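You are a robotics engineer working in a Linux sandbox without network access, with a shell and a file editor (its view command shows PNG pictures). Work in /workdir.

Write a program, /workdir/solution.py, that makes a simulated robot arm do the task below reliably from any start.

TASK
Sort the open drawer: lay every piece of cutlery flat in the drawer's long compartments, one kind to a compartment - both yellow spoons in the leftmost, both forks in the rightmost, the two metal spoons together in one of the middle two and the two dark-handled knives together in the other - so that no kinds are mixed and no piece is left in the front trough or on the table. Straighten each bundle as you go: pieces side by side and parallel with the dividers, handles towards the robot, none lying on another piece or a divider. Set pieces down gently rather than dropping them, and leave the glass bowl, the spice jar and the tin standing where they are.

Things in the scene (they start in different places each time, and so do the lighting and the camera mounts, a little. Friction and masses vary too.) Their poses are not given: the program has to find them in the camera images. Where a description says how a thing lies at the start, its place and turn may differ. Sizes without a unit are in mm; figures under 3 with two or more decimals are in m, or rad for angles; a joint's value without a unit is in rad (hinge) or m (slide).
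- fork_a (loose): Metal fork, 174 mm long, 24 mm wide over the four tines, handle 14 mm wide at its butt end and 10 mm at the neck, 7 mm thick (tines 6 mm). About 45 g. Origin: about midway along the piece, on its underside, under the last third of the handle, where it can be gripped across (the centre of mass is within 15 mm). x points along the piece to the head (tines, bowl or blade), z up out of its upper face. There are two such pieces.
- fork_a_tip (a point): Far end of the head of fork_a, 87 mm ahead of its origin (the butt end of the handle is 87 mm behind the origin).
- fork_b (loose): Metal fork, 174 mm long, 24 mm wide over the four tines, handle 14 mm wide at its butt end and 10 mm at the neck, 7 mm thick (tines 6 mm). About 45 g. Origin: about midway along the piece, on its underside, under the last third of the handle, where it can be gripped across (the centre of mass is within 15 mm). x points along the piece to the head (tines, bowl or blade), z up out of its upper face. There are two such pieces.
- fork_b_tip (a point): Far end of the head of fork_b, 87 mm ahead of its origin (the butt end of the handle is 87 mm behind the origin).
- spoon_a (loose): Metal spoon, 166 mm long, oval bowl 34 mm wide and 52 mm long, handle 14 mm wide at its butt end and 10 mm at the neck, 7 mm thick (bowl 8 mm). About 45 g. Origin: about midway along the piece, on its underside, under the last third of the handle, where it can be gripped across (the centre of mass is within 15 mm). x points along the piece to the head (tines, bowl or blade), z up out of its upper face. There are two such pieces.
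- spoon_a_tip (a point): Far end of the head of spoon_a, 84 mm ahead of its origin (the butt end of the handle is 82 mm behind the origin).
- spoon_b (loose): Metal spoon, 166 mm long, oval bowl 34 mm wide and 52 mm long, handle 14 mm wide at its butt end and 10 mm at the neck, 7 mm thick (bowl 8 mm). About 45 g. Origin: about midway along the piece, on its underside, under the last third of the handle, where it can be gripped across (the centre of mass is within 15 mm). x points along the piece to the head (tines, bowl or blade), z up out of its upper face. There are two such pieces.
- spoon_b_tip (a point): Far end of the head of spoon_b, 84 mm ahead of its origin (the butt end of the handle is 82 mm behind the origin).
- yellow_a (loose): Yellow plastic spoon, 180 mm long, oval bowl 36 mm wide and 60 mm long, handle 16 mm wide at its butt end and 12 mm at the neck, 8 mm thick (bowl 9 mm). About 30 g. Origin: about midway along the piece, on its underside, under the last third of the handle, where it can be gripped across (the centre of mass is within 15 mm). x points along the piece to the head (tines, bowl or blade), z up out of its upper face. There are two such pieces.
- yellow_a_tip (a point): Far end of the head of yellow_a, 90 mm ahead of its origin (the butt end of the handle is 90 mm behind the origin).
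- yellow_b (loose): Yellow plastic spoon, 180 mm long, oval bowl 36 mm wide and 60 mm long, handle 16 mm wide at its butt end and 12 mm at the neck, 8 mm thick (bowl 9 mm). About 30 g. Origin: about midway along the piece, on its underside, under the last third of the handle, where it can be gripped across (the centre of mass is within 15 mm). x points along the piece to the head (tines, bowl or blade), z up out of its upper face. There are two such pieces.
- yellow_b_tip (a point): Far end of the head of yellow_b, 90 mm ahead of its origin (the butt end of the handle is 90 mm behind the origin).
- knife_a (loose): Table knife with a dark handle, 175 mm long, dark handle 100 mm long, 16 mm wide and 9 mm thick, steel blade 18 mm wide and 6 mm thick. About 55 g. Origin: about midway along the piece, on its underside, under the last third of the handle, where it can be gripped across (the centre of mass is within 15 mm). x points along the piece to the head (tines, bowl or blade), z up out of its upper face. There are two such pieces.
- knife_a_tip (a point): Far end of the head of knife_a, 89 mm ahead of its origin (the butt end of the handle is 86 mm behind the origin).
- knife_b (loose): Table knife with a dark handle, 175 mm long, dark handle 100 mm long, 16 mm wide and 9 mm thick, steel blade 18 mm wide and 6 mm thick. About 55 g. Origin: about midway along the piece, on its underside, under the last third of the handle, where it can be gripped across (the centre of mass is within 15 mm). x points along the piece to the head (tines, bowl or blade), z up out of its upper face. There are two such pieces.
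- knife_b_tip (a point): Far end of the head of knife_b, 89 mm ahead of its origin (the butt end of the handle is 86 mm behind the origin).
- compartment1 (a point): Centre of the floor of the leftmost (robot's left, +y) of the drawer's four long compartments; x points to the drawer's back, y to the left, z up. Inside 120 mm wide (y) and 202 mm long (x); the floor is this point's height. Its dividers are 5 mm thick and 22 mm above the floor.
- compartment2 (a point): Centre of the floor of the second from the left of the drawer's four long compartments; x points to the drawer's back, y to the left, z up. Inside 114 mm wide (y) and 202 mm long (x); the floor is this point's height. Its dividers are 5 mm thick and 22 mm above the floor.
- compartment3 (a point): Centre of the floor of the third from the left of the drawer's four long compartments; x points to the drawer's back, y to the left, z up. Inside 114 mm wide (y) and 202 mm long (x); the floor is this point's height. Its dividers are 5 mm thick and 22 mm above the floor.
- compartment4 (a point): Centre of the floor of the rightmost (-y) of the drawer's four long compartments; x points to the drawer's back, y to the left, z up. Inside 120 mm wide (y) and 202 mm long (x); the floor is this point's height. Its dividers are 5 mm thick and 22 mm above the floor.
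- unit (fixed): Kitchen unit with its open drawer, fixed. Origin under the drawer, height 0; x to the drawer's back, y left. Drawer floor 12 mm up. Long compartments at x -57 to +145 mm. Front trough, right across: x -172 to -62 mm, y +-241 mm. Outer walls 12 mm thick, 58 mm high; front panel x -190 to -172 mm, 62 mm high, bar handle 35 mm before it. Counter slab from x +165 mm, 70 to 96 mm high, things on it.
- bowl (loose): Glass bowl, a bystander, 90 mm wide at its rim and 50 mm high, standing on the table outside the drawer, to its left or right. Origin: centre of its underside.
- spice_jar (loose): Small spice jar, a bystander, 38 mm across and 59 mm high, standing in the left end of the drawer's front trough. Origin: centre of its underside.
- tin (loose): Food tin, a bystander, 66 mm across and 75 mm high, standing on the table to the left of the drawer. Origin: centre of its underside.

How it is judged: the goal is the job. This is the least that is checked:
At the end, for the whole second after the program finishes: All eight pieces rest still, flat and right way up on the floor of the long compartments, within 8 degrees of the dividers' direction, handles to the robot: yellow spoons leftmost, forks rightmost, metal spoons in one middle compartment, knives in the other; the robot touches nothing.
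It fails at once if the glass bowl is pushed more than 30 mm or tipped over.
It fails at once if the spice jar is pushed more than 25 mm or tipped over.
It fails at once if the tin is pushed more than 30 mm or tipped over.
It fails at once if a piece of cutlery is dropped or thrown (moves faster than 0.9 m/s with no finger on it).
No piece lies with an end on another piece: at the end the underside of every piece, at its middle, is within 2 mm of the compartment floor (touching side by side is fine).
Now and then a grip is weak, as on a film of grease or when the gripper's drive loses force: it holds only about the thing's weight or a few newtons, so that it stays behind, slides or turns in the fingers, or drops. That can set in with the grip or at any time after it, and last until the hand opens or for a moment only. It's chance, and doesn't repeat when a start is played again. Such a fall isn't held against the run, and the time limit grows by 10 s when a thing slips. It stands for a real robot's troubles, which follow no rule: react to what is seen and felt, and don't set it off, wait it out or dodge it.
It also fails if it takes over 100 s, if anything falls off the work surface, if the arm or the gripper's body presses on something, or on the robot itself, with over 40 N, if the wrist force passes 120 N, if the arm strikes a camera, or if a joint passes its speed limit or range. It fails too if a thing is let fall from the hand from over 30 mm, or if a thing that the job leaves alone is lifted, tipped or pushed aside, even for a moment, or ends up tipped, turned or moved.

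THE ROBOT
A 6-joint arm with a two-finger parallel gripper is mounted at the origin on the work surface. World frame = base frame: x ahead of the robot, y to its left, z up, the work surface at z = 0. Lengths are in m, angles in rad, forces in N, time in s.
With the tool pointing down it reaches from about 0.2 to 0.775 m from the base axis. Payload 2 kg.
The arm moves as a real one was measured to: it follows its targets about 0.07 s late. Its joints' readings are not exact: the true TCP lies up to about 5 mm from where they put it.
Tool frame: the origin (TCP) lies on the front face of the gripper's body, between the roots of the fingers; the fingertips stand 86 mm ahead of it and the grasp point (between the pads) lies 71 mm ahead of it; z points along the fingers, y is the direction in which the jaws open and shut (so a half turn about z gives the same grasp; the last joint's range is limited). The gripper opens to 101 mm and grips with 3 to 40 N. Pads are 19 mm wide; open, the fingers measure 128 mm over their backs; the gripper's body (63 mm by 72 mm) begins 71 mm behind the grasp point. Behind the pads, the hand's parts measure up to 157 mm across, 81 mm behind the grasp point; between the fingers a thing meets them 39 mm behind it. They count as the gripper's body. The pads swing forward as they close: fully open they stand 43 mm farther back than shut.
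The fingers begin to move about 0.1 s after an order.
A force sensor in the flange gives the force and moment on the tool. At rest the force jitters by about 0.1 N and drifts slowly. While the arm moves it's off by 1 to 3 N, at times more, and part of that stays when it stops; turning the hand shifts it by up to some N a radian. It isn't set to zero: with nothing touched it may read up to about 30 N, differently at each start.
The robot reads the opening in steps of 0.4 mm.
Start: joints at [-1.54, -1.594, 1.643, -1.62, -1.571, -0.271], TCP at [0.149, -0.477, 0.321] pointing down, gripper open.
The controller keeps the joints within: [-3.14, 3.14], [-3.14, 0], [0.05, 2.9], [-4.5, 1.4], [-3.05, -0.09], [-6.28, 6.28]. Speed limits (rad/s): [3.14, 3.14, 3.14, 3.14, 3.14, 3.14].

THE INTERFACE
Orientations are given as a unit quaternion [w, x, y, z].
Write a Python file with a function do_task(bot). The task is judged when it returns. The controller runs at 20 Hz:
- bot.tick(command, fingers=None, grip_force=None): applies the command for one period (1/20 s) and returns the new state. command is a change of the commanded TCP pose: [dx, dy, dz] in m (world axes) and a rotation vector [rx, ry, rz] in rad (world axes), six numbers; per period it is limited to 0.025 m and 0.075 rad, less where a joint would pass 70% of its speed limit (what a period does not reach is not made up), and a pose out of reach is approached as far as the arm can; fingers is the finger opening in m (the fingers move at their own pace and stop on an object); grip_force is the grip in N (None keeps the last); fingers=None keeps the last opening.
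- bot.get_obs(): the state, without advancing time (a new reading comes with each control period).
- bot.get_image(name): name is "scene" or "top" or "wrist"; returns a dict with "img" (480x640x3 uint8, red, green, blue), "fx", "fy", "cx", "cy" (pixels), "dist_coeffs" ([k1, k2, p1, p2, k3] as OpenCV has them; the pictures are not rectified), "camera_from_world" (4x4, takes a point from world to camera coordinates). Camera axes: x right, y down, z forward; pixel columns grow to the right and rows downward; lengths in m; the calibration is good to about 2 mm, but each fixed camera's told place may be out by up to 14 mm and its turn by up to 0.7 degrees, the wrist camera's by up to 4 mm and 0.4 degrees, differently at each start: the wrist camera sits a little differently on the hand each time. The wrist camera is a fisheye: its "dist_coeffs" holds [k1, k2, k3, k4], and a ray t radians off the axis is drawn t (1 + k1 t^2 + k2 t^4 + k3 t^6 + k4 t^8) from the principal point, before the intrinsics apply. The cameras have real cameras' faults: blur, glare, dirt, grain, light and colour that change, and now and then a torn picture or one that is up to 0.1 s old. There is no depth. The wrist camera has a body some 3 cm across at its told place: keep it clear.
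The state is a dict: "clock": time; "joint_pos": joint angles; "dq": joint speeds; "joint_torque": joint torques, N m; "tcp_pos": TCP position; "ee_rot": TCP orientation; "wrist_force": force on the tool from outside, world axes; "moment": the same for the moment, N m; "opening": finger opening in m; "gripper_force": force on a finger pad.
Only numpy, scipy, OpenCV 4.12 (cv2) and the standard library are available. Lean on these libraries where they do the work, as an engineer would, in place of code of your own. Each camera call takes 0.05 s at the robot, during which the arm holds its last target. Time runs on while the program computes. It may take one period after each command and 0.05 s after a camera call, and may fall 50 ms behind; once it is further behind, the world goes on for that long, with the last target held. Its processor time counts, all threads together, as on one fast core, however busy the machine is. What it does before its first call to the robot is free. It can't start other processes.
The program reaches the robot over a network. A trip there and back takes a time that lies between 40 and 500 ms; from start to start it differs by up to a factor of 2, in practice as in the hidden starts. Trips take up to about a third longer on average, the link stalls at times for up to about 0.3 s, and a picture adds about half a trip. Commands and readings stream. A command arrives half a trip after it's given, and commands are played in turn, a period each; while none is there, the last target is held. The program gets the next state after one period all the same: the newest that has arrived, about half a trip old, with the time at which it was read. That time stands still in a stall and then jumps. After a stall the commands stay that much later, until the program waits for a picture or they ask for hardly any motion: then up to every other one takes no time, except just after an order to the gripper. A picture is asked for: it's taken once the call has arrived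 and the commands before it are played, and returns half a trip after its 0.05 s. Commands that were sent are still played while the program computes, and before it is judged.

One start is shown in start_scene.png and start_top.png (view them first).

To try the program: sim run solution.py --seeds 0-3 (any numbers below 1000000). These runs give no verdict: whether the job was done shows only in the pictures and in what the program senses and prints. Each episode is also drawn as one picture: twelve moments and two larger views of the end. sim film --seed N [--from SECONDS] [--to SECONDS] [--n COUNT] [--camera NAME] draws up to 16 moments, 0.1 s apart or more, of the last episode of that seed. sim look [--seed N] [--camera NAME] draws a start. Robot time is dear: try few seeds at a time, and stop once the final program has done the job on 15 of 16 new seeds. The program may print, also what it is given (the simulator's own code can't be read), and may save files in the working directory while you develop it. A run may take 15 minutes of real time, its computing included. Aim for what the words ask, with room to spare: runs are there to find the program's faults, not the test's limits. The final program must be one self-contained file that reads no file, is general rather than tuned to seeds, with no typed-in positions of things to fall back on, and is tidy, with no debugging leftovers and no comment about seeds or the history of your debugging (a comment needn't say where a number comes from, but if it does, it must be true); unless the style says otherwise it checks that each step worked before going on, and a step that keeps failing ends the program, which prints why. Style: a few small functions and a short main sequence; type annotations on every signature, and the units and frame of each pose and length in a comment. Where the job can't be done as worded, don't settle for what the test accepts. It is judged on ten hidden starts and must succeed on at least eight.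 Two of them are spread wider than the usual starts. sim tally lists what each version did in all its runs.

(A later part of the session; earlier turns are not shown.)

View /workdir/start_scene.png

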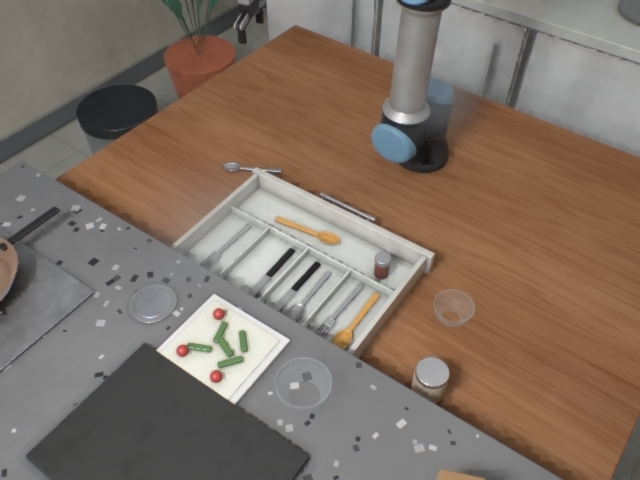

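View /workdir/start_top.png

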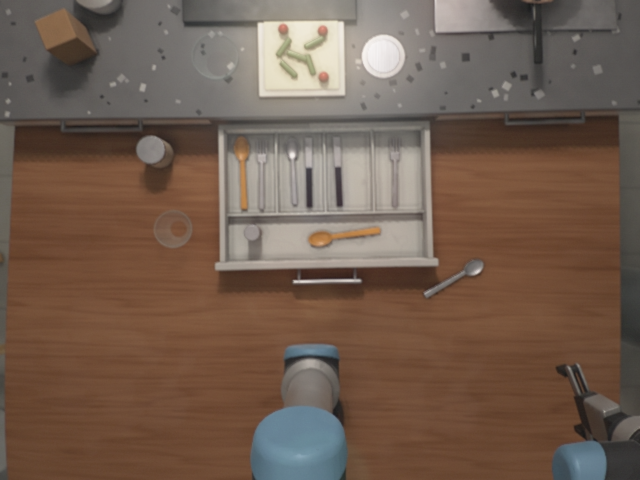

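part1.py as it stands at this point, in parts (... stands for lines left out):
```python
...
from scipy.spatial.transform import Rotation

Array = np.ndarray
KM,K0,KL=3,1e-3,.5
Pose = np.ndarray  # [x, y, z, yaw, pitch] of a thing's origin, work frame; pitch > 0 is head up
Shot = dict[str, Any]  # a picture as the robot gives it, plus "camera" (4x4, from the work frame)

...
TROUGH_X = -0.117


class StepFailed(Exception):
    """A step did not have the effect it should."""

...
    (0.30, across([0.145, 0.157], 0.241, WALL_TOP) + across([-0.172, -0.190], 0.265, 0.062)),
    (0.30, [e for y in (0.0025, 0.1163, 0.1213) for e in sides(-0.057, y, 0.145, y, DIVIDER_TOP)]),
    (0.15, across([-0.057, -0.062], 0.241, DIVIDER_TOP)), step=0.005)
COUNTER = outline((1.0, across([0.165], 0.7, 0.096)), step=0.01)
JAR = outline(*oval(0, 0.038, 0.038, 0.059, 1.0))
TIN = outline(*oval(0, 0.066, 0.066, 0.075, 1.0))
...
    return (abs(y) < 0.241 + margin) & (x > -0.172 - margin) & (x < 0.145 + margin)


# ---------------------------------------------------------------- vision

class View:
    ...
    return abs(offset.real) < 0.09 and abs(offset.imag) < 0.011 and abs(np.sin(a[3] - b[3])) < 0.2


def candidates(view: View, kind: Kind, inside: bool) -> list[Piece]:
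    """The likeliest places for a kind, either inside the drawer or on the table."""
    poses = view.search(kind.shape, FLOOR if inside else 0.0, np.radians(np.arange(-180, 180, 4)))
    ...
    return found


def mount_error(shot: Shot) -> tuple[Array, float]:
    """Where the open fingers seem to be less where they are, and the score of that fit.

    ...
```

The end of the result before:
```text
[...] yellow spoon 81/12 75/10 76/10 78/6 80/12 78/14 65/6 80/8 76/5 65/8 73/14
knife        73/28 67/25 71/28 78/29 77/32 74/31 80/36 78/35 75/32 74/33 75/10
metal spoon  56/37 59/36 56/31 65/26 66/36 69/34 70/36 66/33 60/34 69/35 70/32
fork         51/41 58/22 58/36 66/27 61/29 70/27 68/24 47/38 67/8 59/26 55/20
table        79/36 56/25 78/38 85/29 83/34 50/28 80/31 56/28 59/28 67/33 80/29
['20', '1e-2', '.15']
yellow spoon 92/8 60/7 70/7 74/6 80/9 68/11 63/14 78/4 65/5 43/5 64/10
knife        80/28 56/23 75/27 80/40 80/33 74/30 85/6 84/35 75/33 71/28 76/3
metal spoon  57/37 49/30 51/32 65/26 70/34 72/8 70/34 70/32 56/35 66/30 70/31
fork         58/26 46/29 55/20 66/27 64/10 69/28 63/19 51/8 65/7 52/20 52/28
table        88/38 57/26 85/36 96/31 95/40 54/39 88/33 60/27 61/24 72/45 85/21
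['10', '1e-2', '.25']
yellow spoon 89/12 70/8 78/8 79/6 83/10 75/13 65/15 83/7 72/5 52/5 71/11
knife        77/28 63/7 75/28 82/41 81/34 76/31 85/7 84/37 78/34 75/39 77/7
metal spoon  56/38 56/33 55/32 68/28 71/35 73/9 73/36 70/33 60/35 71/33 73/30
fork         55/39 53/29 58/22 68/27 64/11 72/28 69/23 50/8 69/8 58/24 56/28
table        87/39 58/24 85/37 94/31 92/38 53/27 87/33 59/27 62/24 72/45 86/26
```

```bash
cd /workdir; python3 - <<'E'
s=open('part1.py').read()
s=s.replace("KM,K0,KL=3,1e-3,.5\n","").replace("KL *","0.4 *").replace("KM *","5 *").replace("+ K0","+ 0.003")
s=s.replace('COUNTER = outline((1.0, across([0.165], 0.7, 0.096)), step=0.01)','COUNTER = outline((1.0, across([0.165], 0.7, 0.096)), step=0.015)')
s=s.replace('''class StepFailed''','''CONVINCING = 0.45  # least outline score that counts as having seen a thing
STRAIGHT = np.radians(4)  # a piece turned further from the dividers is laid again
TIP_GAP = 0.0012  # fingertips above the surface while they grip
GRIP_FORCE = 30.0
WIDE, NARROW = 0.101, 0.030  # finger openings for overviews and for close work
OVERVIEW_Z, CLOSE_Z = 0.37, 0.21  # TCP heights for pictures
MAX_FAILURES = 6


class StepFailed''')
s=s.replace('''# ---------------------------------------------------------------- vision''','''def relief(points: Array) -> Array:
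    """Height of the table or drawer under points (..., 3)."""
    x, y = points[..., 0], abs(points[..., 1])
    divider = (abs(x + 0.0595) < 0.004) | ((x > -0.06) & (np.minimum(y, abs(y - 0.1188)) < 0.006))
    return np.select([~in_drawer(points, 0.016), ~in_drawer(points), divider],
                     [0.0, WALL_TOP, DIVIDER_TOP], FLOOR)


def resting(poses: Array) -> Array:
    """Poses (m, 5) of a piece, with the height and pitch at which it would rest there."""
    poses, x = np.array(poses, ndmin=2), np.linspace(-0.078, 0.078, 24)
    poses[:, 4] = 0
    height = relief(placed(np.c_[x, 0 * x, 0 * x], poses))
    rear, front = np.array(list(product(range(12), range(12, 24)))).T
    slope = (height[:, front] - height[:, rear]) / (x[front] - x[rear])
    middle = height[:, rear] - slope * x[rear]
    supports = np.arange(len(poses)), middle.argmax(1)
    poses[:, 2], poses[:, 4] = middle[supports], np.arctan(slope[supports])
    return poses


# ---------------------------------------------------------------- vision''')
s=s.replace(s[s.index("def candidates"):s.index("def mount_error")],'''def fit(view: View, kind: Kind, guess: Pose, reach: float) -> Piece:
    """The best resting pose for a kind within reach of the guess."""
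    pose, score = maximise(lambda p: view.likeness(kind, resting(p)), guess,
                           [reach, reach, 0, 0.1, 0])
    return Piece(kind, resting(pose)[0], score)


def candidates(view: View, kind: Kind) -> list[Piece]:
    """The few likeliest places for a kind."""
    poses = view.search(kind.shape, view.z - 0.007, np.radians(np.arange(-180, 180, 4)))
    guesses: list[Pose] = []
    for pose in poses[np.argsort(-view.likeness(kind, poses))][:40]:
        if not any(same_place(g, pose) and np.cos(g[3] - pose[3]) > 0 for g in guesses):
            guesses.append(pose)
    return [fit(view, kind, g, 0.005 + 0.5 * abs(resting(g)[0, 2] - g[2])) for g in guesses[:4]]


''')
s+='''

# ---------------------------------------------------------------- arm

def transform(position: Sequence[float], rotation: Rotation) -> Array:
    return np.r_[np.c_[rotation.as_matrix(), position], [[0, 0, 0, 1]]]


def finger_length(opening: float) -> float:
    """How far the fingertips stand ahead of the TCP; they swing on links as they close."""
    return 0.0302 + np.sqrt(0.055 ** 2 - (0.0032 + opening / 2) ** 2)


class Arm:
    """The robot with its tool pointing down. Targets are TCP [x, y, z, yaw], work frame."""

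    # What the hand hides in the wrist picture (pixels), by finger opening.
    HIDDEN_WIDE = [(75, 480), (75, 380), (120, 365), (180, 290), (235, 290), (240, 370),
                   (470, 370), (478, 286), (535, 286), (590, 355), (640, 365), (640, 480)]
    HIDDEN_NARROW = [(215, 480), (220, 310), (275, 244), (430, 244), (500, 310), (555, 480)]

    def __init__(self, bot: Any) -> None:
        self.bot, self.state = bot, bot.get_obs()
        self.frame = np.eye(4)  # world from work frame
        self.target = self.measured()
        self.mount = np.zeros(3)  # see mount_error
        self.height_error: Optional[float] = None  # TCP z as read less true z, found by touch
        self.fingers, self.holding = WIDE, False

    def tool(self) -> Array:
        """World from tool frame (4x4)."""
        return transform(self.state["tcp_pos"],
                         Rotation.from_quat(np.roll(self.state["ee_rot"], -1)))

    def measured(self) -> Array:
        tool = np.linalg.inv(self.frame) @ self.tool()
        return np.r_[tool[:3, 3], np.arctan2(tool[1, 0], tool[0, 0])]

    def work_in(self, pose: Pose) -> None:
        """Make a pose in the world frame the work frame. The arm must be at rest."""
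        self.frame = transform(pose[:3], Rotation.from_euler("z", pose[3]))
        self.target = self.measured()

    def tick(self, step: Sequence[float] = (0, 0, 0, 0)) -> None:
        self.target = self.target + step
        self.state = self.bot.tick([*(self.frame[:3, :3] @ step[:3]), 0, 0, step[3]],
                                   fingers=self.fingers, grip_force=GRIP_FORCE)

    def move(self, goal: Sequence[float], speed: float = 0.45) -> None:
        """Go in a straight line, with ramps, slowly enough that no command is cut short."""
        way = goal - self.target
        ticks = max(np.linalg.norm(way[:3]) / speed * 20, abs(way[3]) / 0.072,
                    (abs(way[3]) + np.linalg.norm(way[:2]) / 0.4) / 0.1, 1)
        pace = np.convolve(np.ones(int(np.ceil(ticks))), np.ones(min(6, int(ticks) + 2)))
        for share in pace / pace.sum():
            self.tick(way * share)

    def move_z(self, z: float, speed: float = 0.35) -> None:
        self.move([*self.target[:2], z, self.target[3]], speed)

    def lower(self, z: float, span: float, lead: float = 0.004) -> Optional[float]:
        """Go down to z, feeling over the last span; on contact, ease off and return its height.

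        The target leads the last reading by at most lead, which caps the force at any delay."""
        free = self.state["wrist_force"][2]
        if self.target[2] > z + span:
            self.move_z(z + span, 0.25)
        for _ in range(200):
            height = self.measured()[2]
            if self.state["wrist_force"][2] - free > 8 and height < self.target[2] + 2 * lead:
                self.move_z(height + 0.0003)
                return height + 0.0003
            if self.target[2] < z + 1e-6:
                return None
            self.tick([0, 0, np.clip(max(z, height - lead) - self.target[2], -0.002, 0), 0])
        raise StepFailed("the arm does not follow its target down")

    def open(self, opening: float) -> None:
        """Set the fingers to an opening and wait for them."""
        self.fingers, self.holding = opening, False
        for _ in range(40):
            if abs(self.state["opening"] - opening) < 0.003:
                return
            self.tick()

    def grip(self) -> None:
        """Shut the fingers and wait until they stop."""
        self.fingers, self.holding = 0.0, True
        start = last = self.state
        for _ in range(50):
            self.tick()
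            if abs(self.state["opening"] - last["opening"]) > 0.0005:
                last = self.state
            elif last["opening"] < start["opening"] - 0.003 and \\
                    self.state["clock"] - last["clock"] > 0.12:
                break

    def check_grip(self, kind: Kind) -> None:
        if not 0.005 < self.state["opening"] < kind.width + 0.006:
            raise StepFailed(f"the {kind.name} is not in the fingers")

    def look(self, name: str = "wrist") -> Shot:
        """Let the arm settle and take a picture."""
        for _ in range(4 if name == "wrist" else 0):
            self.tick()
        shot = dict(self.bot.get_image(name))
        self.state, shift = self.bot.get_obs(), np.zeros(3)
        if name == "wrist":
            shift = self.tool()[:3, :3] @ self.mount
            hidden = self.HIDDEN_WIDE if self.state["opening"] > 0.08 else self.HIDDEN_NARROW
            shot["clear"] = cv2.fillPoly(np.ones((480, 640), np.uint8), [np.int32(hidden)], 0)
        shot["camera"] = (shot["camera_from_world"] @ transform(shift, Rotation.identity())
                          @ self.frame)
        return shot


# ---------------------------------------------------------------- finding things

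@dataclass
class Scene:
    pieces: list[Piece] = field(default_factory=list)
    bystanders: dict[str, tuple[float, Array]] = field(default_factory=dict)  # score, rim points

    def obstacles(self, *ignored: Piece) -> Array:
        """Points (n, 3) along the top edges of everything but the ignored pieces, work frame."""
        rims = [rim for _, rim in self.bystanders.values()]
        pieces = [placed(p.kind.shape.points, p.pose)[0] for p in self.pieces if p not in ignored]
        return np.vstack([DRAWER.points, COUNTER.points, *rims, *pieces])

    def missing(self) -> list[Kind]:
        return [k for k in KINDS if sum(p.kind is k for p in self.pieces) < 2]

    def add_bystanders(self, shot: Shot, y: float, pixel: float) -> None:
        """Keep the best sighting of each: the jar in the trough (y = 0), the others around y."""
        sought = ([("tin", TIN, 0.0), ("bowl", BOWL, 0.0)] if y else [("jar", JAR, FLOOR)])
        centre, size = ((-0.08, y), 0.48) if y else ((TROUGH_X, BAY_Y[0]), 0.128)
        for name, shape, z in sought:
            view = View(shot, (*centre, z + shape.points[0, 2]), size, pixel)
            pose, score = locate(view, shape, z)
            if score > self.bystanders.get(name, (CONVINCING,))[0] and in_drawer(pose) != bool(y):
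                self.bystanders[name] = score, placed(shape.points * [1.1, 1.1, 1], pose)[0]

    def add_pieces(self, view: View) -> None:
        """Add the missing pieces that the view shows, the easily told kinds first."""
        view.erase(DRAWER, np.zeros(5), 0.004)
        for piece in self.pieces:
            view.erase(piece.kind.shape, piece.pose, 0.004)
        for kind in self.missing():
            for piece in sorted(candidates(view, kind), key=lambda p: -p.score):
                if kind in self.missing() and view.likeness(kind, piece.pose)[0] > CONVINCING:
                    self.pieces.append(piece)
                    view.erase(kind.shape, piece.pose, 0.004)


def overview(arm: Arm, x: float, y: float, yaw: float = 0.0, z: float = OVERVIEW_Z) -> Shot:
    """A wrist picture with the fingers out of the way and the TCP at (x, y, z), work frame."""
    if arm.target[2] < CLOSE_Z - 0.001:
        arm.move_z(CLOSE_Z)
    arm.fingers = WIDE
    arm.move([x, y, z, yaw])
    return arm.look()


def calibrate(arm: Arm) -> None:
    """Find how the wrist camera sits on the hand from where it sees the fingers."""
    for _ in range(3):
        shot = arm.look()
        error, score = mount_error({**shot, "camera": shot["camera_from_world"] @ arm.tool(),
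                                    "clear": np.ones_like(shot["clear"])})
        if score > CONVINCING:
            arm.mount = error
            return
    raise StepFailed("the wrist camera does not show the fingers")


def find_drawer(arm: Arm, scene: Scene) -> None:
    """Find the drawer roughly with a fixed camera, then exactly from above, and work in its frame."""
    for name in ("top", "scene", "top"):
        shot = arm.look(name)
        rough, _ = locate(View(shot, (0.5, 0, WALL_TOP), 1.024, 0.002), DRAWER, 0, 0.3)
        tcp = placed([(0.035, 0, 0)], rough)[0, 0]
        if not 0.35 < np.hypot(*tcp[:2]) < 0.72:
            continue
        view = View(overview(arm, *tcp[:2], rough[3]), (*rough[:2], WALL_TOP), 0.6, 0.001)
        pose, score = locate(view, DRAWER, 0, abs(rough[3]) + 0.03)
        if score > 0.35:
            arm.work_in(pose)
            shot["camera"] = shot["camera"] @ transform(rough[:3], Rotation.from_euler("z", rough[3]))
            for y in (-0.45, 0, 0.45):
                scene.add_bystanders(shot, y, 0.002)
            return
    raise StepFailed("the drawer cannot be found")


def survey(arm: Arm, scene: Scene) -> None:
    """Find all eight pieces afresh: in the drawer, then wherever else is needed."""
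    scene.pieces = []
    for x, y, z in ((0.035, 0, OVERVIEW_Z), (-0.02, 0.4, OVERVIEW_Z), (-0.02, -0.4, OVERVIEW_Z),
                    (0.02, -0.13, 0.28), (0.02, 0.11, 0.28), (-0.16, 0, OVERVIEW_Z)):
        shot, beside = overview(arm, x, y, z=z), abs(y) > 0.25
        scene.add_pieces(View(shot, (x - 0.05, 1.1 * y, 0.007 if beside else 0.019), 0.512, 0.001))
        scene.add_bystanders(shot, 1.1 * y if beside else 0, 0.001)
        if not scene.missing():
            return
    raise StepFailed("cannot find every " + " and ".join(k.name for k in scene.missing()))


def inspect(arm: Arm, piece: Piece) -> None:
    """Measure a piece's pose from close above it."""
    x, y, _ = placed([(0.012, 0, 0)], piece.pose)[0, 0]
    arm.move([x, y, CLOSE_Z, wrap(piece.pose[3])])
    for _ in range(2):
        view = View(arm.look(), piece.pose[:3] + [0, 0, 0.007], 0.24, 0.00075)
        seen = fit(view, piece.kind, piece.pose, 0.008)
        if seen.score > 0.8 * CONVINCING:
            piece.pose, piece.score = seen.pose, seen.score
            return
    raise StepFailed(f"the {piece.kind.name} is not where it should be")


# ---------------------------------------------------------------- planning

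def relative(points: Array, poses: Array) -> tuple[Array, Array, Array]:
    """How far ahead of, left of and above each of poses (m, 5) the nearby points are: (m, n)."""
    points = points[np.all((points[:, :2] > poses[:, :2].min(0) - 0.11) &
                           (points[:, :2] < poses[:, :2].max(0) + 0.11), axis=1)]
    offset = points - poses[:, None, :3]
    level = (offset[..., 0] + 1j * offset[..., 1]) * np.exp(-1j * poses[:, 3:4])
    return level.real, level.imag, offset[..., 2]


def hand_room(obstacles: Array, tips: Array, opening: Array) -> Array:
    """The least sideways gap between obstacles and the hand, its fingertips at poses (m, 5)."""
    ahead, left, above = relative(obstacles, tips)
    half_depth = np.interp(above, [0.028, 0.035, 0.078, 0.082], [0.0095, 0.017, 0.017, 0.032])
    half_width = np.interp(above, [0.028, 0.048], [0.0135, 0.028]) + opening.reshape(-1, 1) / 2
    gap = np.maximum(abs(ahead) - half_depth, abs(left) - half_width)
    return gap.min(1, where=above > -0.002, initial=0.1)


def piece_room(obstacles: Array, kind: Kind, poses: Array) -> Array:
    """The least sideways gap between obstacles and a piece lying at poses (m, 5)."""
    ahead, left, _ = relative(obstacles, poses)
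    half_width = np.where(ahead > kind.neck - 0.005, kind.shape.points[:, 1].max(), 0.008)
    return (abs(left) - half_width).min(1, where=abs(ahead) < 0.095, initial=0.1)


def plan_grasp(scene: Scene, piece: Piece) -> tuple[Pose, float, float]:
    """The fingertips' pose, the opening and the room to spare; near the piece's balance if possible."""
    kind, margins = piece.kind, (0.003, 0.005, 0.007)
    x, left, right = np.array(list(product(kind.balance + np.arange(-0.05, 0.006, 0.005),
                                           margins, margins))).T
    tips = np.tile(piece.pose, (len(x), 1))
    tips[:, :3] = placed(np.c_[x, (left - right) / 2, 0 * x], piece.pose)[0]
    tips[:, 2] = np.maximum(tips[:, 2] - 0.004, FLOOR * in_drawer(tips)) + TIP_GAP
    opening = kind.width + left + right
    room = np.minimum(hand_room(scene.obstacles(piece), tips, opening), np.minimum(left, right))
    best = np.argmax(room + np.minimum(room, 0.003) - 0.15 * abs(x - kind.balance))
    return tips[best], opening[best], room[best]


def bay_of(piece: Piece) -> Optional[int]:
    if in_drawer(piece.pose) and piece.pose[0] > -0.06:
        return int(np.argmin(abs(np.array(BAY_Y) - piece.pose[1])))
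    return None


def is_tidy(scene: Scene, piece: Piece, bay: int) -> bool:
    """Whether a piece lies straight and flat in the bay, on nothing else."""
    return (bay_of(piece) == bay and abs(wrap(piece.pose[3])) < STRAIGHT
            and piece.pose[2] < FLOOR + 0.001 and abs(piece.pose[0] - BAY_X) < 0.018
            and piece_room(scene.obstacles(piece), piece.kind,
                           np.r_[BAY_X, piece.pose[1:]][None])[0] > -0.004)


def choose_bays(scene: Scene) -> dict[Kind, int]:
    """Share out the middle bays so that the fewest pieces have to move."""
    options = [{YELLOW: 0, SPOON: spoon, KNIFE: 3 - spoon, FORK: 3} for spoon in (1, 2)]
    return max(options, key=lambda bays: sum(bay_of(p) == bays[p.kind] for p in scene.pieces))


def plan_slot(scene: Scene, piece: Piece, bay: Optional[int]) -> Optional[Pose]:
    """Where to lay a piece in a bay (None: the trough), beside its mate or leaving room for it."""
    if bay is None:
        slots = np.array([(TROUGH_X, y, FLOOR, np.pi / 2, 0) for y in np.arange(-0.13, 0.04, 0.01)])
        wish = slots[0, 1]
    else:
        slots = np.array([(BAY_X, BAY_Y[bay] + y, FLOOR, 0, 0) for y in np.arange(-0.04, 0.04, 0.001)])
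        mates = [p for p in scene.pieces if p is not piece and p.kind is piece.kind and bay_of(p) == bay]
        wish = mates[0].pose[1] if mates else BAY_Y[bay] - 0.027 * np.sign(BAY_Y[bay])
    obstacles = scene.obstacles(piece)
    room = np.minimum(hand_room(obstacles, slots, np.array(piece.kind.width + 0.008)),
                      piece_room(obstacles, piece.kind, slots))
    best = np.argmax(np.minimum(room, 0.006) - 0.02 * abs(slots[:, 1] - wish))
    return slots[best] if room[best] > 0.003 else None


def next_move(scene: Scene, hand: Array) -> Optional[tuple[Piece, Pose]]:
    """The piece to move next and where to, given the TCP target; None once all are tidy."""
    bays = choose_bays(scene)
    todo = [p for p in scene.pieces if not is_tidy(scene, p, bays[p.kind])]
    if not todo:
        return None
    todo = sorted(todo, key=lambda p: (
        p.pose[2] < FLOOR + 0.001,
        sum(q is not p and bay_of(q) == bays[p.kind] for q in todo),
        np.linalg.norm(p.pose[:2] - hand[:2])))
    in_the_way = [q for q in scene.pieces if q is not todo[0] and bay_of(q) == bays[todo[0].kind]]
    for piece, bay in ([(p, bays[p.kind]) for p in todo] +
                       [(q, None) for q in in_the_way if q in todo] +
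                       [(q, bays[q.kind]) for q in in_the_way]):
        slot = plan_slot(scene, piece, bay)
        if slot is not None:
            return piece, slot
    raise StepFailed(f"there is no room for the {todo[0].kind.name}")


# ---------------------------------------------------------------- handling

def pick(arm: Arm, scene: Scene, piece: Piece) -> Pose:
    """Grip a piece. Returns its pose in the hand: from the TCP, x along the tool's x, z up."""
    arm.fingers = NARROW
    inspect(arm, piece)
    tips, arm.fingers, room = plan_grasp(scene, piece)
    if room < 0.0005:
        raise StepFailed(f"there is no room to grip the {piece.kind.name}")
    arm.move([*tips[:2], CLOSE_Z, arm.target[3] + wrap(tips[3] - arm.target[3])])
    if arm.height_error is None and piece.pose[2] < FLOOR + 0.001:
        expected = piece.pose[2] + finger_length(arm.fingers)
        touch = arm.lower(expected + 0.004, 0.009) or arm.lower(expected - 0.007, 0.012, 0.0012)
        if touch is None or touch > expected + 0.0055:
            raise StepFailed(f"the fingers do not find the surface beside the {piece.kind.name}")
        arm.height_error = touch - expected
    z = tips[2] + finger_length(piece.kind.width)
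    if arm.lower(z + (arm.height_error or 0), 0.009) is not None:
        raise StepFailed(f"the fingers met something above the {piece.kind.name}")
    arm.move_z(z + (arm.height_error or 0))
    arm.grip()
    arm.check_grip(piece.kind)
    ahead, _, _ = relative(piece.pose[None, :3], tips[None])
    return np.array([ahead[0, 0], 0, piece.pose[2] - z, 0, piece.pose[4]])


def see_in_hand(arm: Arm, kind: Kind, held: Pose) -> Pose:
    """The pose in the hand (see pick) as the wrist camera shows it; it may have slid or turned."""
    shot = arm.look()
    arm.check_grip(kind)
    hand = transform(arm.target[:3], Rotation.from_euler("z", arm.target[3]))
    view = View({**shot, "camera": shot["camera"] @ hand}, (0.03, 0, held[2]), 0.2, 0.0006)
    pose, score = maximise(lambda p: view.likeness(kind, p), held, [0.015, 0.002, 0, 0.06, 0.15])
    return pose


def place(arm: Arm, piece: Piece, held: Pose, slot: Pose) -> None:
    """Carry the gripped piece to the slot, set it down and see that it lies there."""
    low = bay_of(piece) is not None and abs(wrap(slot[3] - piece.pose[3])) < 0.5
    carry_z = (0.062 if low else 0.102) + 0.09 * abs(np.sin(held[4])) - held[2]
    arm.move_z(carry_z, 0.25)
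    arm.check_grip(piece.kind)
    arm.move([*placed([-held[:3]], slot)[0, 0, :2], carry_z, slot[3]], 0.3)
    held = see_in_hand(arm, piece.kind, held)
    arm.move([*placed([-held[:3]], slot)[0, 0, :2], carry_z, slot[3] - held[3]])
    z = FLOOR + TIP_GAP + finger_length(arm.state["opening"]) + (arm.height_error or 0)
    arm.lower(z, 0.008 + 0.09 * abs(np.sin(held[4])))
    arm.open(arm.state["opening"] + 0.008)
    arm.move_z(CLOSE_Z)
    piece.pose = slot
    inspect(arm, piece)


def let_go(arm: Arm) -> None:
    """After a failed step, free the fingers before the hand rises."""
    if arm.holding:
        arm.open(arm.state["opening"] + 0.008)


def sort_drawer(arm: Arm, scene: Scene) -> None:
    """Move pieces until a fresh survey finds nothing left to do."""
    survey(arm, scene)
    while next_move(scene, arm.target):
        while move := next_move(scene, arm.target):
            piece, slot = move
            place(arm, piece, pick(arm, scene, piece), slot)
        survey(arm, scene)


def do_task(bot: Any) -> None:
    cv2.setNumThreads(1)
    arm, scene = Arm(bot), Scene()
    try:
        calibrate(arm)
        find_drawer(arm, scene)
    except StepFailed as failure:
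        print(f"Stopped: {failure}.")
        return
    for _ in range(MAX_FAILURES):
        try:
            sort_drawer(arm, scene)
            print("The drawer is sorted.")
            return
        except StepFailed as failure:
            print(f"At {arm.state['clock']:.0f} s: {failure}.")
            let_go(arm)
    print("Stopped: too many steps failed.")
'''
open('solution.py','w').write(s)
E
cat > hooks.py <<'E'

# ---- dev hooks
import pickle as _pk, traceback as _tb
_L={'shots':[],'ticks':[],'log':[]}; _A=[None]
def _f(p): return '(%.1f %.1f %.1f y%.1f p%.1f)'%(*(np.array(p[:3])*1e3),*np.degrees(p[3:5]))
def _say(*a): _L['log'].append('%.1f '%_A[0].state['clock']+' '.join(map(str,a)))
def _wrap(obj,name,after):
    f=obj[name] if isinstance(obj,dict) else getattr(obj,name)
    def g(*a,**k):
        try: r=f(*a,**k)
        except StepFailed as e:
            if not hasattr(e,'s'): e.s=1; _say('FAIL',e,_A[0].state['opening'])
            raise
        after(r,*a); return r
    if isinstance(obj,dict): obj[name]=g
    else: setattr(obj,name,g)
_G=globals(); _S=[0]
_wrap(Arm,'__init__',lambda r,s,b:_A.__setitem__(0,s))
_wrap(Arm,'look',lambda r,s,*a:_L['shots'].append({**r,'t':s.state['clock'],'target':s.target,'state':s.state}))
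_wrap(Arm,'tick',lambda r,s,*a:_L['ticks'].append((s.state['clock'],*s.target,s.state['tcp_pos'][2],s.fingers,s.state['opening'],s.state['gripper_force'],*s.state['wrist_force'],*s.state['moment'])))
_wrap(Arm,'lower',lambda r,s,z,*a:r and _say('contact %.1f above goal'%((r-z)*1e3)))
_wrap(_G,'maximise',lambda r,*a:_S.__setitem__(0,r[1]))
_wrap(_G,'survey',lambda r,a,sc,*x:_say('survey',*[f'{p.kind.name[0]}{_f(p.pose)}{p.score:.2f}' for p in sc.pieces],{k:(round(float(v[0]),2),(v[1].mean(0)[:2]*1e3).round().tolist()) for k,v in sc.bystanders.items()}))
_wrap(_G,'inspect',lambda r,a,p,*x:_say('  inspect',p.kind.name,_f(p.pose),'%.2f'%p.score,'#%d'%(len(_L['shots'])-1)))
_wrap(_G,'plan_grasp',lambda r,*a:_say('  grasp',_f(r[0]),'open %.0f room %.1f'%(r[1]*1e3,r[2]*1e3)))
_wrap(_G,'pick',lambda r,a,*x:_say('  picked',_f(r),'op %.1f F %.1f herr %.1f'%(a.state['opening']*1e3,a.state['gripper_force'],(a.height_error or 0)*1e3)))
_wrap(_G,'see_in_hand',lambda r,a,*x:_say('  inhand',r is not None and _f(r),'%.2f op %.1f F %.1f'%(_S[0],a.state['opening']*1e3,a.state['gripper_force']),'#%d'%(len(_L['shots'])-1)))
_wrap(_G,'place',lambda r,*a:_say('placed; slot',_f(a[-1])))
_wrap(_G,'next_move',lambda r,*a:0)
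_do=do_task
def do_task(bot):
    try: _do(bot)
    finally:
        open(f'data/r{_SEED}.txt','w').write('\n'.join(_L['log'])+'\n'); _pk.dump(_L,open(f'data/r{_SEED}.pkl','wb'))
E
cat > go.sh <<'E'
#!/bin/bash
mkdir -p dev
for s in "$@"; do (cat solution.py; echo "_SEED=$s"; cat hooks.py $EXTRA) > dev/d$s.py; sim run dev/d$s.py --seeds $s > dev/o$s.txt 2>&1 & 
while [ $(jobs -r | wc -l) -ge 3 ]; do sleep 1; done; done; wait
for s in "$@"; do grep -v -e '^1 run' -e 'printed:' dev/o$s.txt | sed 's/(forces smoothed.*limit)//'; done
E
chmod +x go.sh; time ./go.sh 1 2; cat data/r1.txt data/r2.txt
```

```text
seed 1: ran (51.57 s, 3.45 s of it while the program computed)
  peaks : {'wrist_N': 23.25, 'joint_speed': 0.56}
    The drawer is sorted.
seed 1 drawn, picture: /workdir/pics/film_13_1.png
seed 2: ran (67.56 s, 4.97 s of it while the program computed)
  peaks : {'wrist_N': 20.49, 'joint_speed': 0.6}
    The drawer is sorted.
seed 2 drawn, picture: /workdir/pics/film_14_2.png
9.1 survey y(44.7 197.1 12.0 y-0.3 p0.0)0.83 y(-120.9 45.4 12.0 y82.1 p0.0)0.78 k(41.1 84.7 12.0 y-1.0 p0.0)0.81 k(45.1 153.3 12.0 y-1.1 p0.0)0.74 m(40.3 -36.6 12.0 y-1.0 p0.0)0.72 f(47.4 38.6 12.0 y2.0 p0.0)0.73 f(39.8 -180.8 12.0 y-3.2 p0.0)0.68 m(-133.8 -391.6 0.0 y140.6 p0.0)0.79 {'tin': (0.84, [64.0, 344.0]), 'bowl': (0.77, [-137.0, 345.0]), 'jar': (0.8, [-111.0, 206.0])}
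11.9   inspect metal spoon (-131.2 -393.0 0.0 y140.3 p0.0) 0.61 #6
11.9   grasp (-136.6 -388.5 1.2 y140.3 p0.0) open 25 room 7.0
14.7 contact 7.0 above goal
15.4   picked (-7.0 0.0 -85.7 y0.0 p0.0) op 9.9 F 27.0 herr 0.0
18.6   inhand (-8.9 0.7 -85.7 y-1.5 p-6.3) 0.51 op 9.9 F 26.4 #7
21.9   inspect metal spoon (49.0 -79.4 12.0 y-0.7 p0.0) 0.50 #8
21.9 placed; slot (44.0 -77.5 12.0 y0.0 p0.0)
22.9   inspect fork (47.4 38.6 12.0 y2.3 p0.0) 0.51 #9
22.9   grasp (48.4 38.7 13.2 y2.3 p0.0) open 25 room 7.0
25.2   picked (-1.0 0.0 -85.7 y0.0 p0.0) op 9.9 F 27.4 herr 0.0
26.9   inhand (2.6 0.3 -85.7 y-3.4 p8.5) 0.42 op 9.9 F 26.9 #10
30.3   inspect fork (41.0 -148.2 12.0 y0.9 p0.0) 0.54 #11
30.3 placed; slot (44.0 -148.0 12.0 y0.0 p0.0)
31.8   inspect knife (45.9 152.9 12.0 y-2.0 p0.0) 0.60 #12
31.8   grasp (44.0 154.0 13.2 y-2.0 p0.0) open 28 room 4.8
33.9   picked (2.0 0.0 -85.2 y0.0 p0.0) op 14.1 F 27.7 herr 0.0
35.4   inhand (3.0 0.2 -85.2 y0.1 p0.9) 0.50 op 14.1 F 27.3 #13
38.2   inspect knife (42.8 43.7 12.0 y0.5 p0.0) 0.58 #14
38.2 placed; slot (44.0 43.5 12.0 y0.0 p0.0)
40.0   inspect yellow spoon (-119.6 44.7 12.0 y81.5 p0.0) 0.58 #15
40.0   grasp (-118.6 51.6 13.2 y81.5 p0.0) open 27 room 7.0
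42.2   picked (-7.0 0.0 -85.5 y0.0 p0.0) op 12.4 F 26.1 herr 0.0
44.5   inhand (-8.3 0.3 -85.5 y-0.3 p-7.2) 0.55 op 12.0 F 26.2 #16
48.0   inspect yellow spoon (46.0 153.5 12.0 y1.0 p0.0) 0.61 #17
48.0 placed; slot (44.0 154.0 12.0 y0.0 p0.0)
49.2 survey y(44.7 197.1 12.0 y-0.3 p0.0)0.83 y(44.7 153.4 12.0 y0.5 p0.0)0.81 k(41.0 84.7 12.0 y-1.0 p0.0)0.80 k(42.1 43.2 12.0 y0.6 p0.0)0.80 m(40.1 -36.6 12.0 y-1.1 p0.0)0.73 m(44.7 -79.6 12.0 y1.8 p0.0)0.67 f(41.0 -180.4 12.0 y-2.9 p0.0)0.67 f(40.8 -149.3 12.0 y3.8 p0.0)0.62 {'tin': (0.84, [64.0, 344.0]), 'bowl': (0.77, [-137.0, 345.0]), 'jar': (0.82, [-111.0, 206.0])}
6.4 survey y(41.1 201.7 12.0 y-2.3 p0.0)0.81 y(-121.8 -110.1 12.0 y97.4 p0.0)0.75 k(41.0 39.8 12.0 y1.3 p0.0)0.79 k(47.2 -34.8 12.0 y-1.7 p0.0)0.78 m(42.1 83.8 12.0 y0.2 p0.0)0.67 f(43.6 -171.1 12.0 y-16.5 p0.0)0.74 f(40.9 155.3 12.0 y1.5 p0.0)0.60 m(-95.9 502.6 0.0 y-73.2 p0.0)0.69 {'bowl': (0.55, [-71.0, -404.0]), 'jar': (0.71, [-134.0, 212.0]), 'tin': (0.93, [71.0, 402.0])}
8.2   inspect knife (41.2 41.2 12.0 y1.2 p0.0) 0.55 #5
8.2   grasp (39.2 41.2 13.2 y1.2 p0.0) open 30 room 7.0
11.0 contact 7.1 above goal
11.7   picked (2.0 0.0 -85.2 y0.0 p0.0) op 14.1 F 27.5 herr 0.1
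13.2   inhand (2.0 -0.3 -85.2 y0.1 p0.9) 0.47 op 14.1 F 27.0 #6
15.9   inspect knife (43.5 -75.7 12.0 y0.0 p0.0) 0.56 #7
15.9 placed; slot (44.0 -75.5 12.0 y0.0 p0.0)
17.1   inspect fork (45.0 -171.9 12.0 y-18.1 p0.0) 0.56 #8
17.1   grasp (45.9 -172.2 13.2 y-18.1 p0.0) open 25 room 7.0
19.4   picked (-1.0 0.0 -85.7 y0.0 p0.0) op 9.9 F 27.6 herr 0.1
20.7   inhand (-0.6 1.9 -85.7 y-3.2 p0.2) 0.50 op 9.9 F 27.1 #9
23.4   inspect fork (43.3 -155.8 12.0 y3.6 p0.0) 0.61 #10
23.4 placed; slot (44.0 -154.0 12.0 y0.0 p0.0)
24.9   inspect fork (40.3 153.2 12.0 y1.6 p0.0) 0.59 #11
24.9   grasp (41.3 153.2 13.2 y1.6 p0.0) open 25 room 5.6
27.1   picked (-1.0 0.0 -85.7 y0.0 p0.0) op 9.9 F 27.6 herr 0.1
29.5   inhand (-0.0 1.7 -85.7 y-3.3 p1.8) 0.50 op 10.9 F 13.9 #12
32.4   inspect fork (42.5 -193.4 12.0 y2.8 p0.0) 0.60 #13
32.4 placed; slot (44.0 -192.0 12.0 y0.0 p0.0)
34.3   inspect yellow spoon (-120.1 -109.3 12.0 y98.5 p0.0) 0.59 #14
34.3   grasp (-121.2 -102.4 13.2 y98.5 p0.0) open 27 room 6.6
36.6   picked (-7.0 0.0 -85.5 y0.0 p0.0) op 12.4 F 26.0 herr 0.1
39.3   inhand (-9.0 1.9 -85.5 y-3.0 p-8.5) 0.52 op 12.0 F 26.2 #15
42.9   inspect yellow spoon (45.8 154.5 12.0 y2.3 p0.0) 0.56 #16
42.9 placed; slot (44.0 157.0 12.0 y0.0 p0.0)
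44.8   inspect metal spoon (-98.1 504.5 0.0 y-72.2 p0.0) 0.55 #17
44.8   grasp (-96.0 497.8 1.2 y-72.2 p0.0) open 25 room 7.0
47.1   picked (-7.0 0.0 -85.7 y0.0 p0.0) op 9.9 F 27.9 herr 0.1
50.0   inhand (-9.4 2.0 -85.7 y-3.2 p-8.5) 0.47 op 9.9 F 27.4 #18
53.6   inspect metal spoon (45.4 41.1 12.0 y2.5 p0.0) 0.48 #19
53.6 placed; slot (44.0 43.5 12.0 y0.0 p0.0)
54.7 survey y(41.1 201.6 12.0 y-2.3 p0.0)0.83 y(46.4 152.6 12.0 y2.5 p0.0)0.78 k(43.0 -77.2 12.0 y-0.2 p0.0)0.82 k(47.2 -34.8 12.0 y-1.7 p0.0)0.79 m(42.0 83.9 12.0 y0.5 p0.0)0.67 m(45.4 39.4 12.0 y2.1 p0.0)0.64 f(41.2 -157.0 12.0 y3.7 p0.0)0.73 f(40.4 -196.7 12.0 y4.0 p0.0)0.70 {'bowl': (0.55, [-71.0, -404.0]), 'jar': (0.71, [-134.0, 212.0]), 'tin': (0.93, [71.0, 402.0])}
57.1   inspect fork (43.2 -198.6 12.0 y4.3 p0.0) 0.61 #21
57.1   grasp (44.1 -197.5 13.2 y4.3 p0.0) open 23 room 4.9
59.3   picked (-1.0 0.0 -85.7 y0.0 p0.0) op 9.9 F 27.7 herr 0.1
60.3   inhand (2.1 1.9 -85.7 y-2.3 p8.6) 0.49 op 10.6 F 17.8 #22
63.7   inspect fork (41.1 -194.6 12.0 y1.9 p0.0) 0.59 #23
63.7 placed; slot (44.0 -193.0 12.0 y0.0 p0.0)
65.1 survey y(41.1 201.8 12.0 y-2.3 p0.0)0.81 y(46.4 152.6 12.0 y2.4 p0.0)0.78 k(43.0 -77.1 12.0 y-0.2 p0.0)0.82 k(47.3 -36.0 12.0 y-3.1 p0.0)0.78 m(42.1 83.9 12.0 y0.4 p0.0)0.68 m(45.5 39.4 12.0 y2.1 p0.0)0.65 f(41.1 -156.9 12.0 y3.7 p0.0)0.74 f(39.3 -197.9 12.0 y3.1 p0.0)0.66 {'bowl': (0.55, [-71.0, -404.0]), 'jar': (0.71, [-134.0, 212.0]), 'tin': (0.93, [71.0, 402.0])}

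real	1m12.642s
user	0m0.086s
sys	0m0.031s
```

View /workdir/pics/film_14_2.png

```bash
cd /workdir; cat > show.py <<'E'
import sys,pickle,cv2,numpy as np
ims=[]
for a in sys.argv[1:]:
    s,idx=a.split(':'); L=pickle.load(open(f'data/r{s}.pkl','rb'))
    for i in idx.split(','):
        sh=L['shots'][int(i)]; im=cv2.normalize(sh['img'][...,::-1].copy(),None,0,255,cv2.NORM_MINMAX); cv2.putText(im,f'{s} #{i} t={sh["t"]:.1f}',(250,465),0,.8,(0,255,0),2); ims.append(im)
n=3 if len(ims)<=9 else 4
while len(ims)%n: ims.append(ims[0]*0)
m=np.vstack([np.hstack(ims[i:i+n]) for i in range(0,len(ims),n)])
cv2.imwrite('m0.png',cv2.resize(m,None,fx=1700/m.shape[1],fy=1700/m.shape[1],interpolation=cv2.INTER_AREA))
E
python3 show.py 2:9,12,18,19,22,24; python3 -c "
import pickle,numpy as np
np.set_printoptions(precision=4,suppress=True,linewidth=160)
T=np.array(pickle.load(open('data/r2.pkl','rb'))['ticks']); print(T[(T[:,0]>26.3)&(T[:,0]<31.5)][::3][:,[0,3,7,8,9,10,11,12,13,14]])"
```

View /workdir/m0.png

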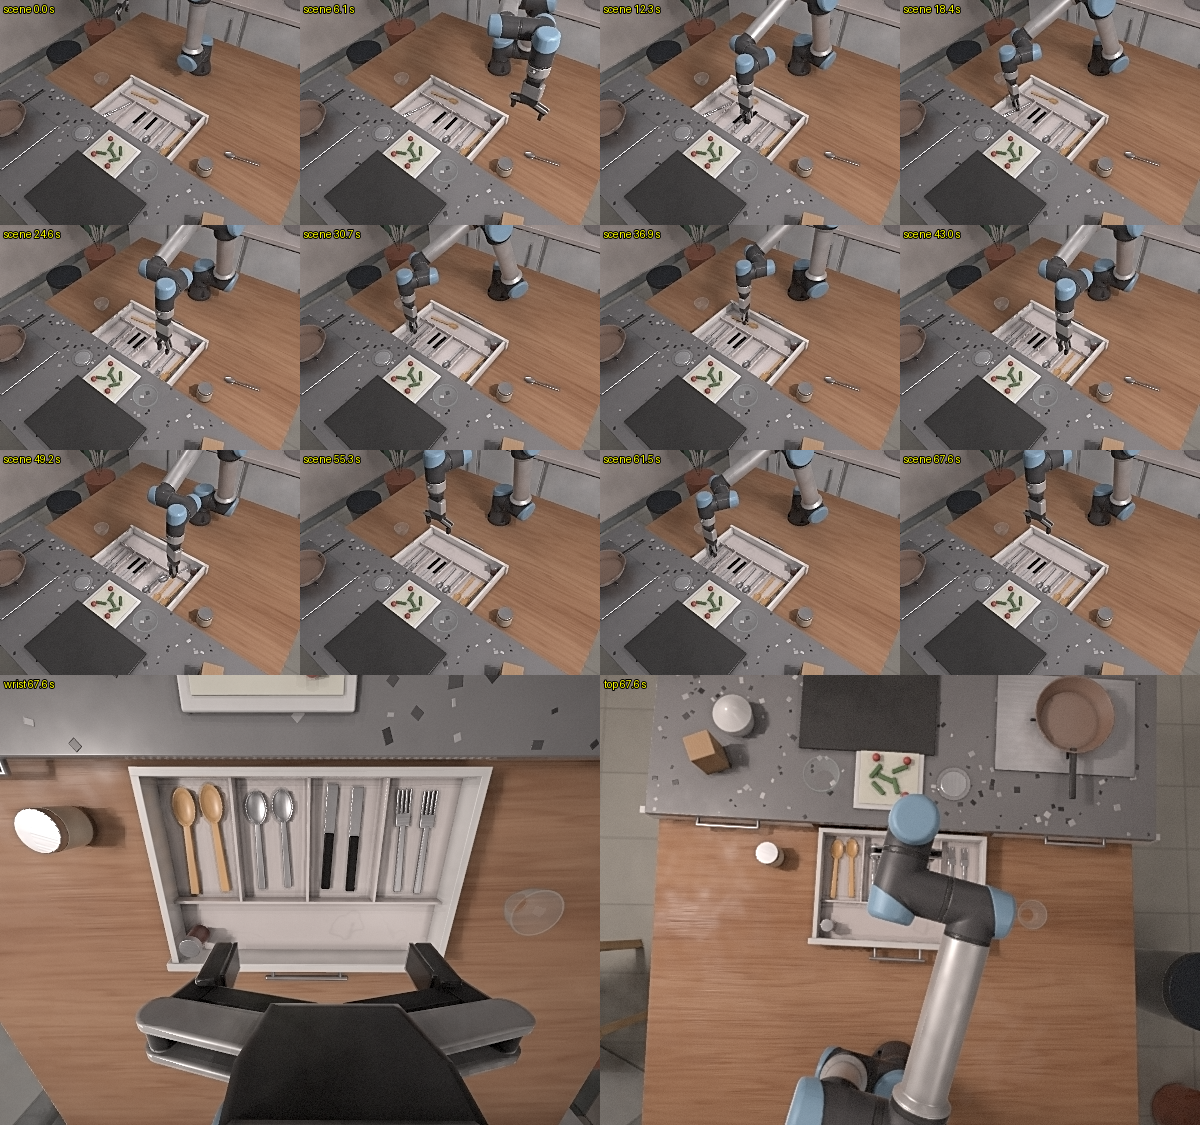

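```text
[[ 26.3083   0.099    0.0251   0.      -1.2967  -5.4368 -23.5669   0.3921  -0.0403  -0.0103]
 [ 26.45     0.0978   0.0251   0.      -0.9313  -5.2191 -23.8224   0.3888  -0.05    -0.0079]
 [ 26.5917   0.0978   0.0251   0.      -1.1565  -5.7768 -23.5463   0.3939  -0.0494  -0.0068]
 [ 26.7583   0.0978   0.0251   0.      -1.1778  -6.0454 -23.5465   0.3916  -0.0546  -0.0107]
 [ 26.9      0.0978   0.0169   0.      -1.5021  -5.9021 -23.4729   0.4177  -0.0303  -0.0096]
 [ 27.05     0.0978   0.0099  27.5425  -1.4833  -5.743  -20.1693   0.4146  -0.0419   0.0101]
 [ 27.2      0.1003   0.0109  16.3805  -1.2478  -5.7265 -22.2035   0.4189  -0.1628  -0.0061]
 [ 27.35     0.1227   0.0109  13.9035  -1.5014  -5.0218 -25.7362   0.3972  -0.0524  -0.0136]
 [ 27.5083   0.1452   0.0109  13.9033  -1.3443  -4.2981 -24.5932   0.3633  -0.0252  -0.0145]
 [ 27.6583   0.1477   0.0109  13.9125  -1.1125  -5.2039 -23.0656   0.3821  -0.0285   0.0038]
 [ 27.8083   0.1477   0.0109  13.9095  -0.8722  -4.2168 -24.3393   0.5952  -0.0445  -0.0007]
 [ 27.95     0.1477   0.0109  13.9084  -0.1521  -2.466  -24.3227   0.5504  -0.0412   0.0059]
 [ 28.1      0.1477   0.0109  13.9068  -1.2616  -4.6031 -23.3311   0.3806  -0.0366  -0.0029]
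 [ 28.2583   0.1477   0.0109  13.9069   0.4303  -5.1837 -24.4012   0.379   -0.0351  -0.0078]
 [ 28.3583   0.1477   0.0109  13.9068  -0.6167  -5.1958 -22.5284   0.3742  -0.0292  -0.006 ]
 [ 28.55     0.1477   0.0109  13.9063  -0.2923  -1.9364 -23.3859   0.7052  -0.0428   0.0099]
 [ 28.7      0.1477   0.0109  13.9061   0.9532  -4.6327 -24.1156   0.3928  -0.043    0.0007]
 [ 28.85     0.1477   0.0109  13.9061  -0.4863  -3.7731 -23.5081   0.3792  -0.0369  -0.0036]
 [ 28.9917   0.1477   0.0109  13.9063   0.0504  -5.3279 -22.5054   0.1774  -0.0312   0.0047]
 [ 29.15     0.1477   0.0109  13.9061  -0.5895  -6.1945 -23.4569   0.157   -0.0284  -0.0126]
 [ 29.6583   0.1477   0.0109  13.9063  -1.3929  -4.8505 -23.874    0.386   -0.0455  -0.0164]
 [ 29.8083   0.1418   0.0109  13.906   -1.3204  -4.9214 -23.9542   0.3641  -0.0315  -0.0168]
 [ 29.9583   0.1203   0.0109  13.9078  -1.4562  -5.7837 -22.9706   0.3809  -0.02    -0.0039]
 [ 30.1083   0.1086   0.0109  13.9059  -0.5048  -5.3139 -23.7907   0.3679  -0.0469  -0.0028]
 [ 30.2583   0.1086   0.0109  13.904   -0.6985  -5.0068 -24.2232   0.3693  -0.0359  -0.0164]
 [ 30.4083   0.1043   0.0109  13.9064  -1.2506  -4.6142 -23.1377   0.3873  -0.0075  -0.0199]
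 [ 30.5583   0.1024   0.0109  13.905   -0.7621  -5.1221 -24.6742   0.4042  -0.0194  -0.0084]
 [ 30.7083   0.1      0.0109  13.9066  -1.484   -5.1407 -23.6451   0.3864  -0.0281  -0.0091]
 [ 30.8583   0.0978   0.0109  13.9059  -0.9614  -5.1186 -23.8575   0.3932  -0.0187  -0.0032]
 [ 31.0083   0.0978   0.0109  13.9573  -1.0539  -5.3514 -23.3539   0.4001  -0.0292  -0.0002]
 [ 31.1583   0.0978   0.0184   0.      -0.7812  -5.1042 -23.1507   0.3899  -0.034   -0.0076]
 [ 31.3083   0.1138   0.0191   0.      -0.5869  -5.3081 -23.3117   0.3816  -0.0538  -0.0115]
 [ 31.4583   0.1539   0.0191   0.      -0.3262  -5.6894 -25.4108   0.3947  -0.035   -0.0081]]
```

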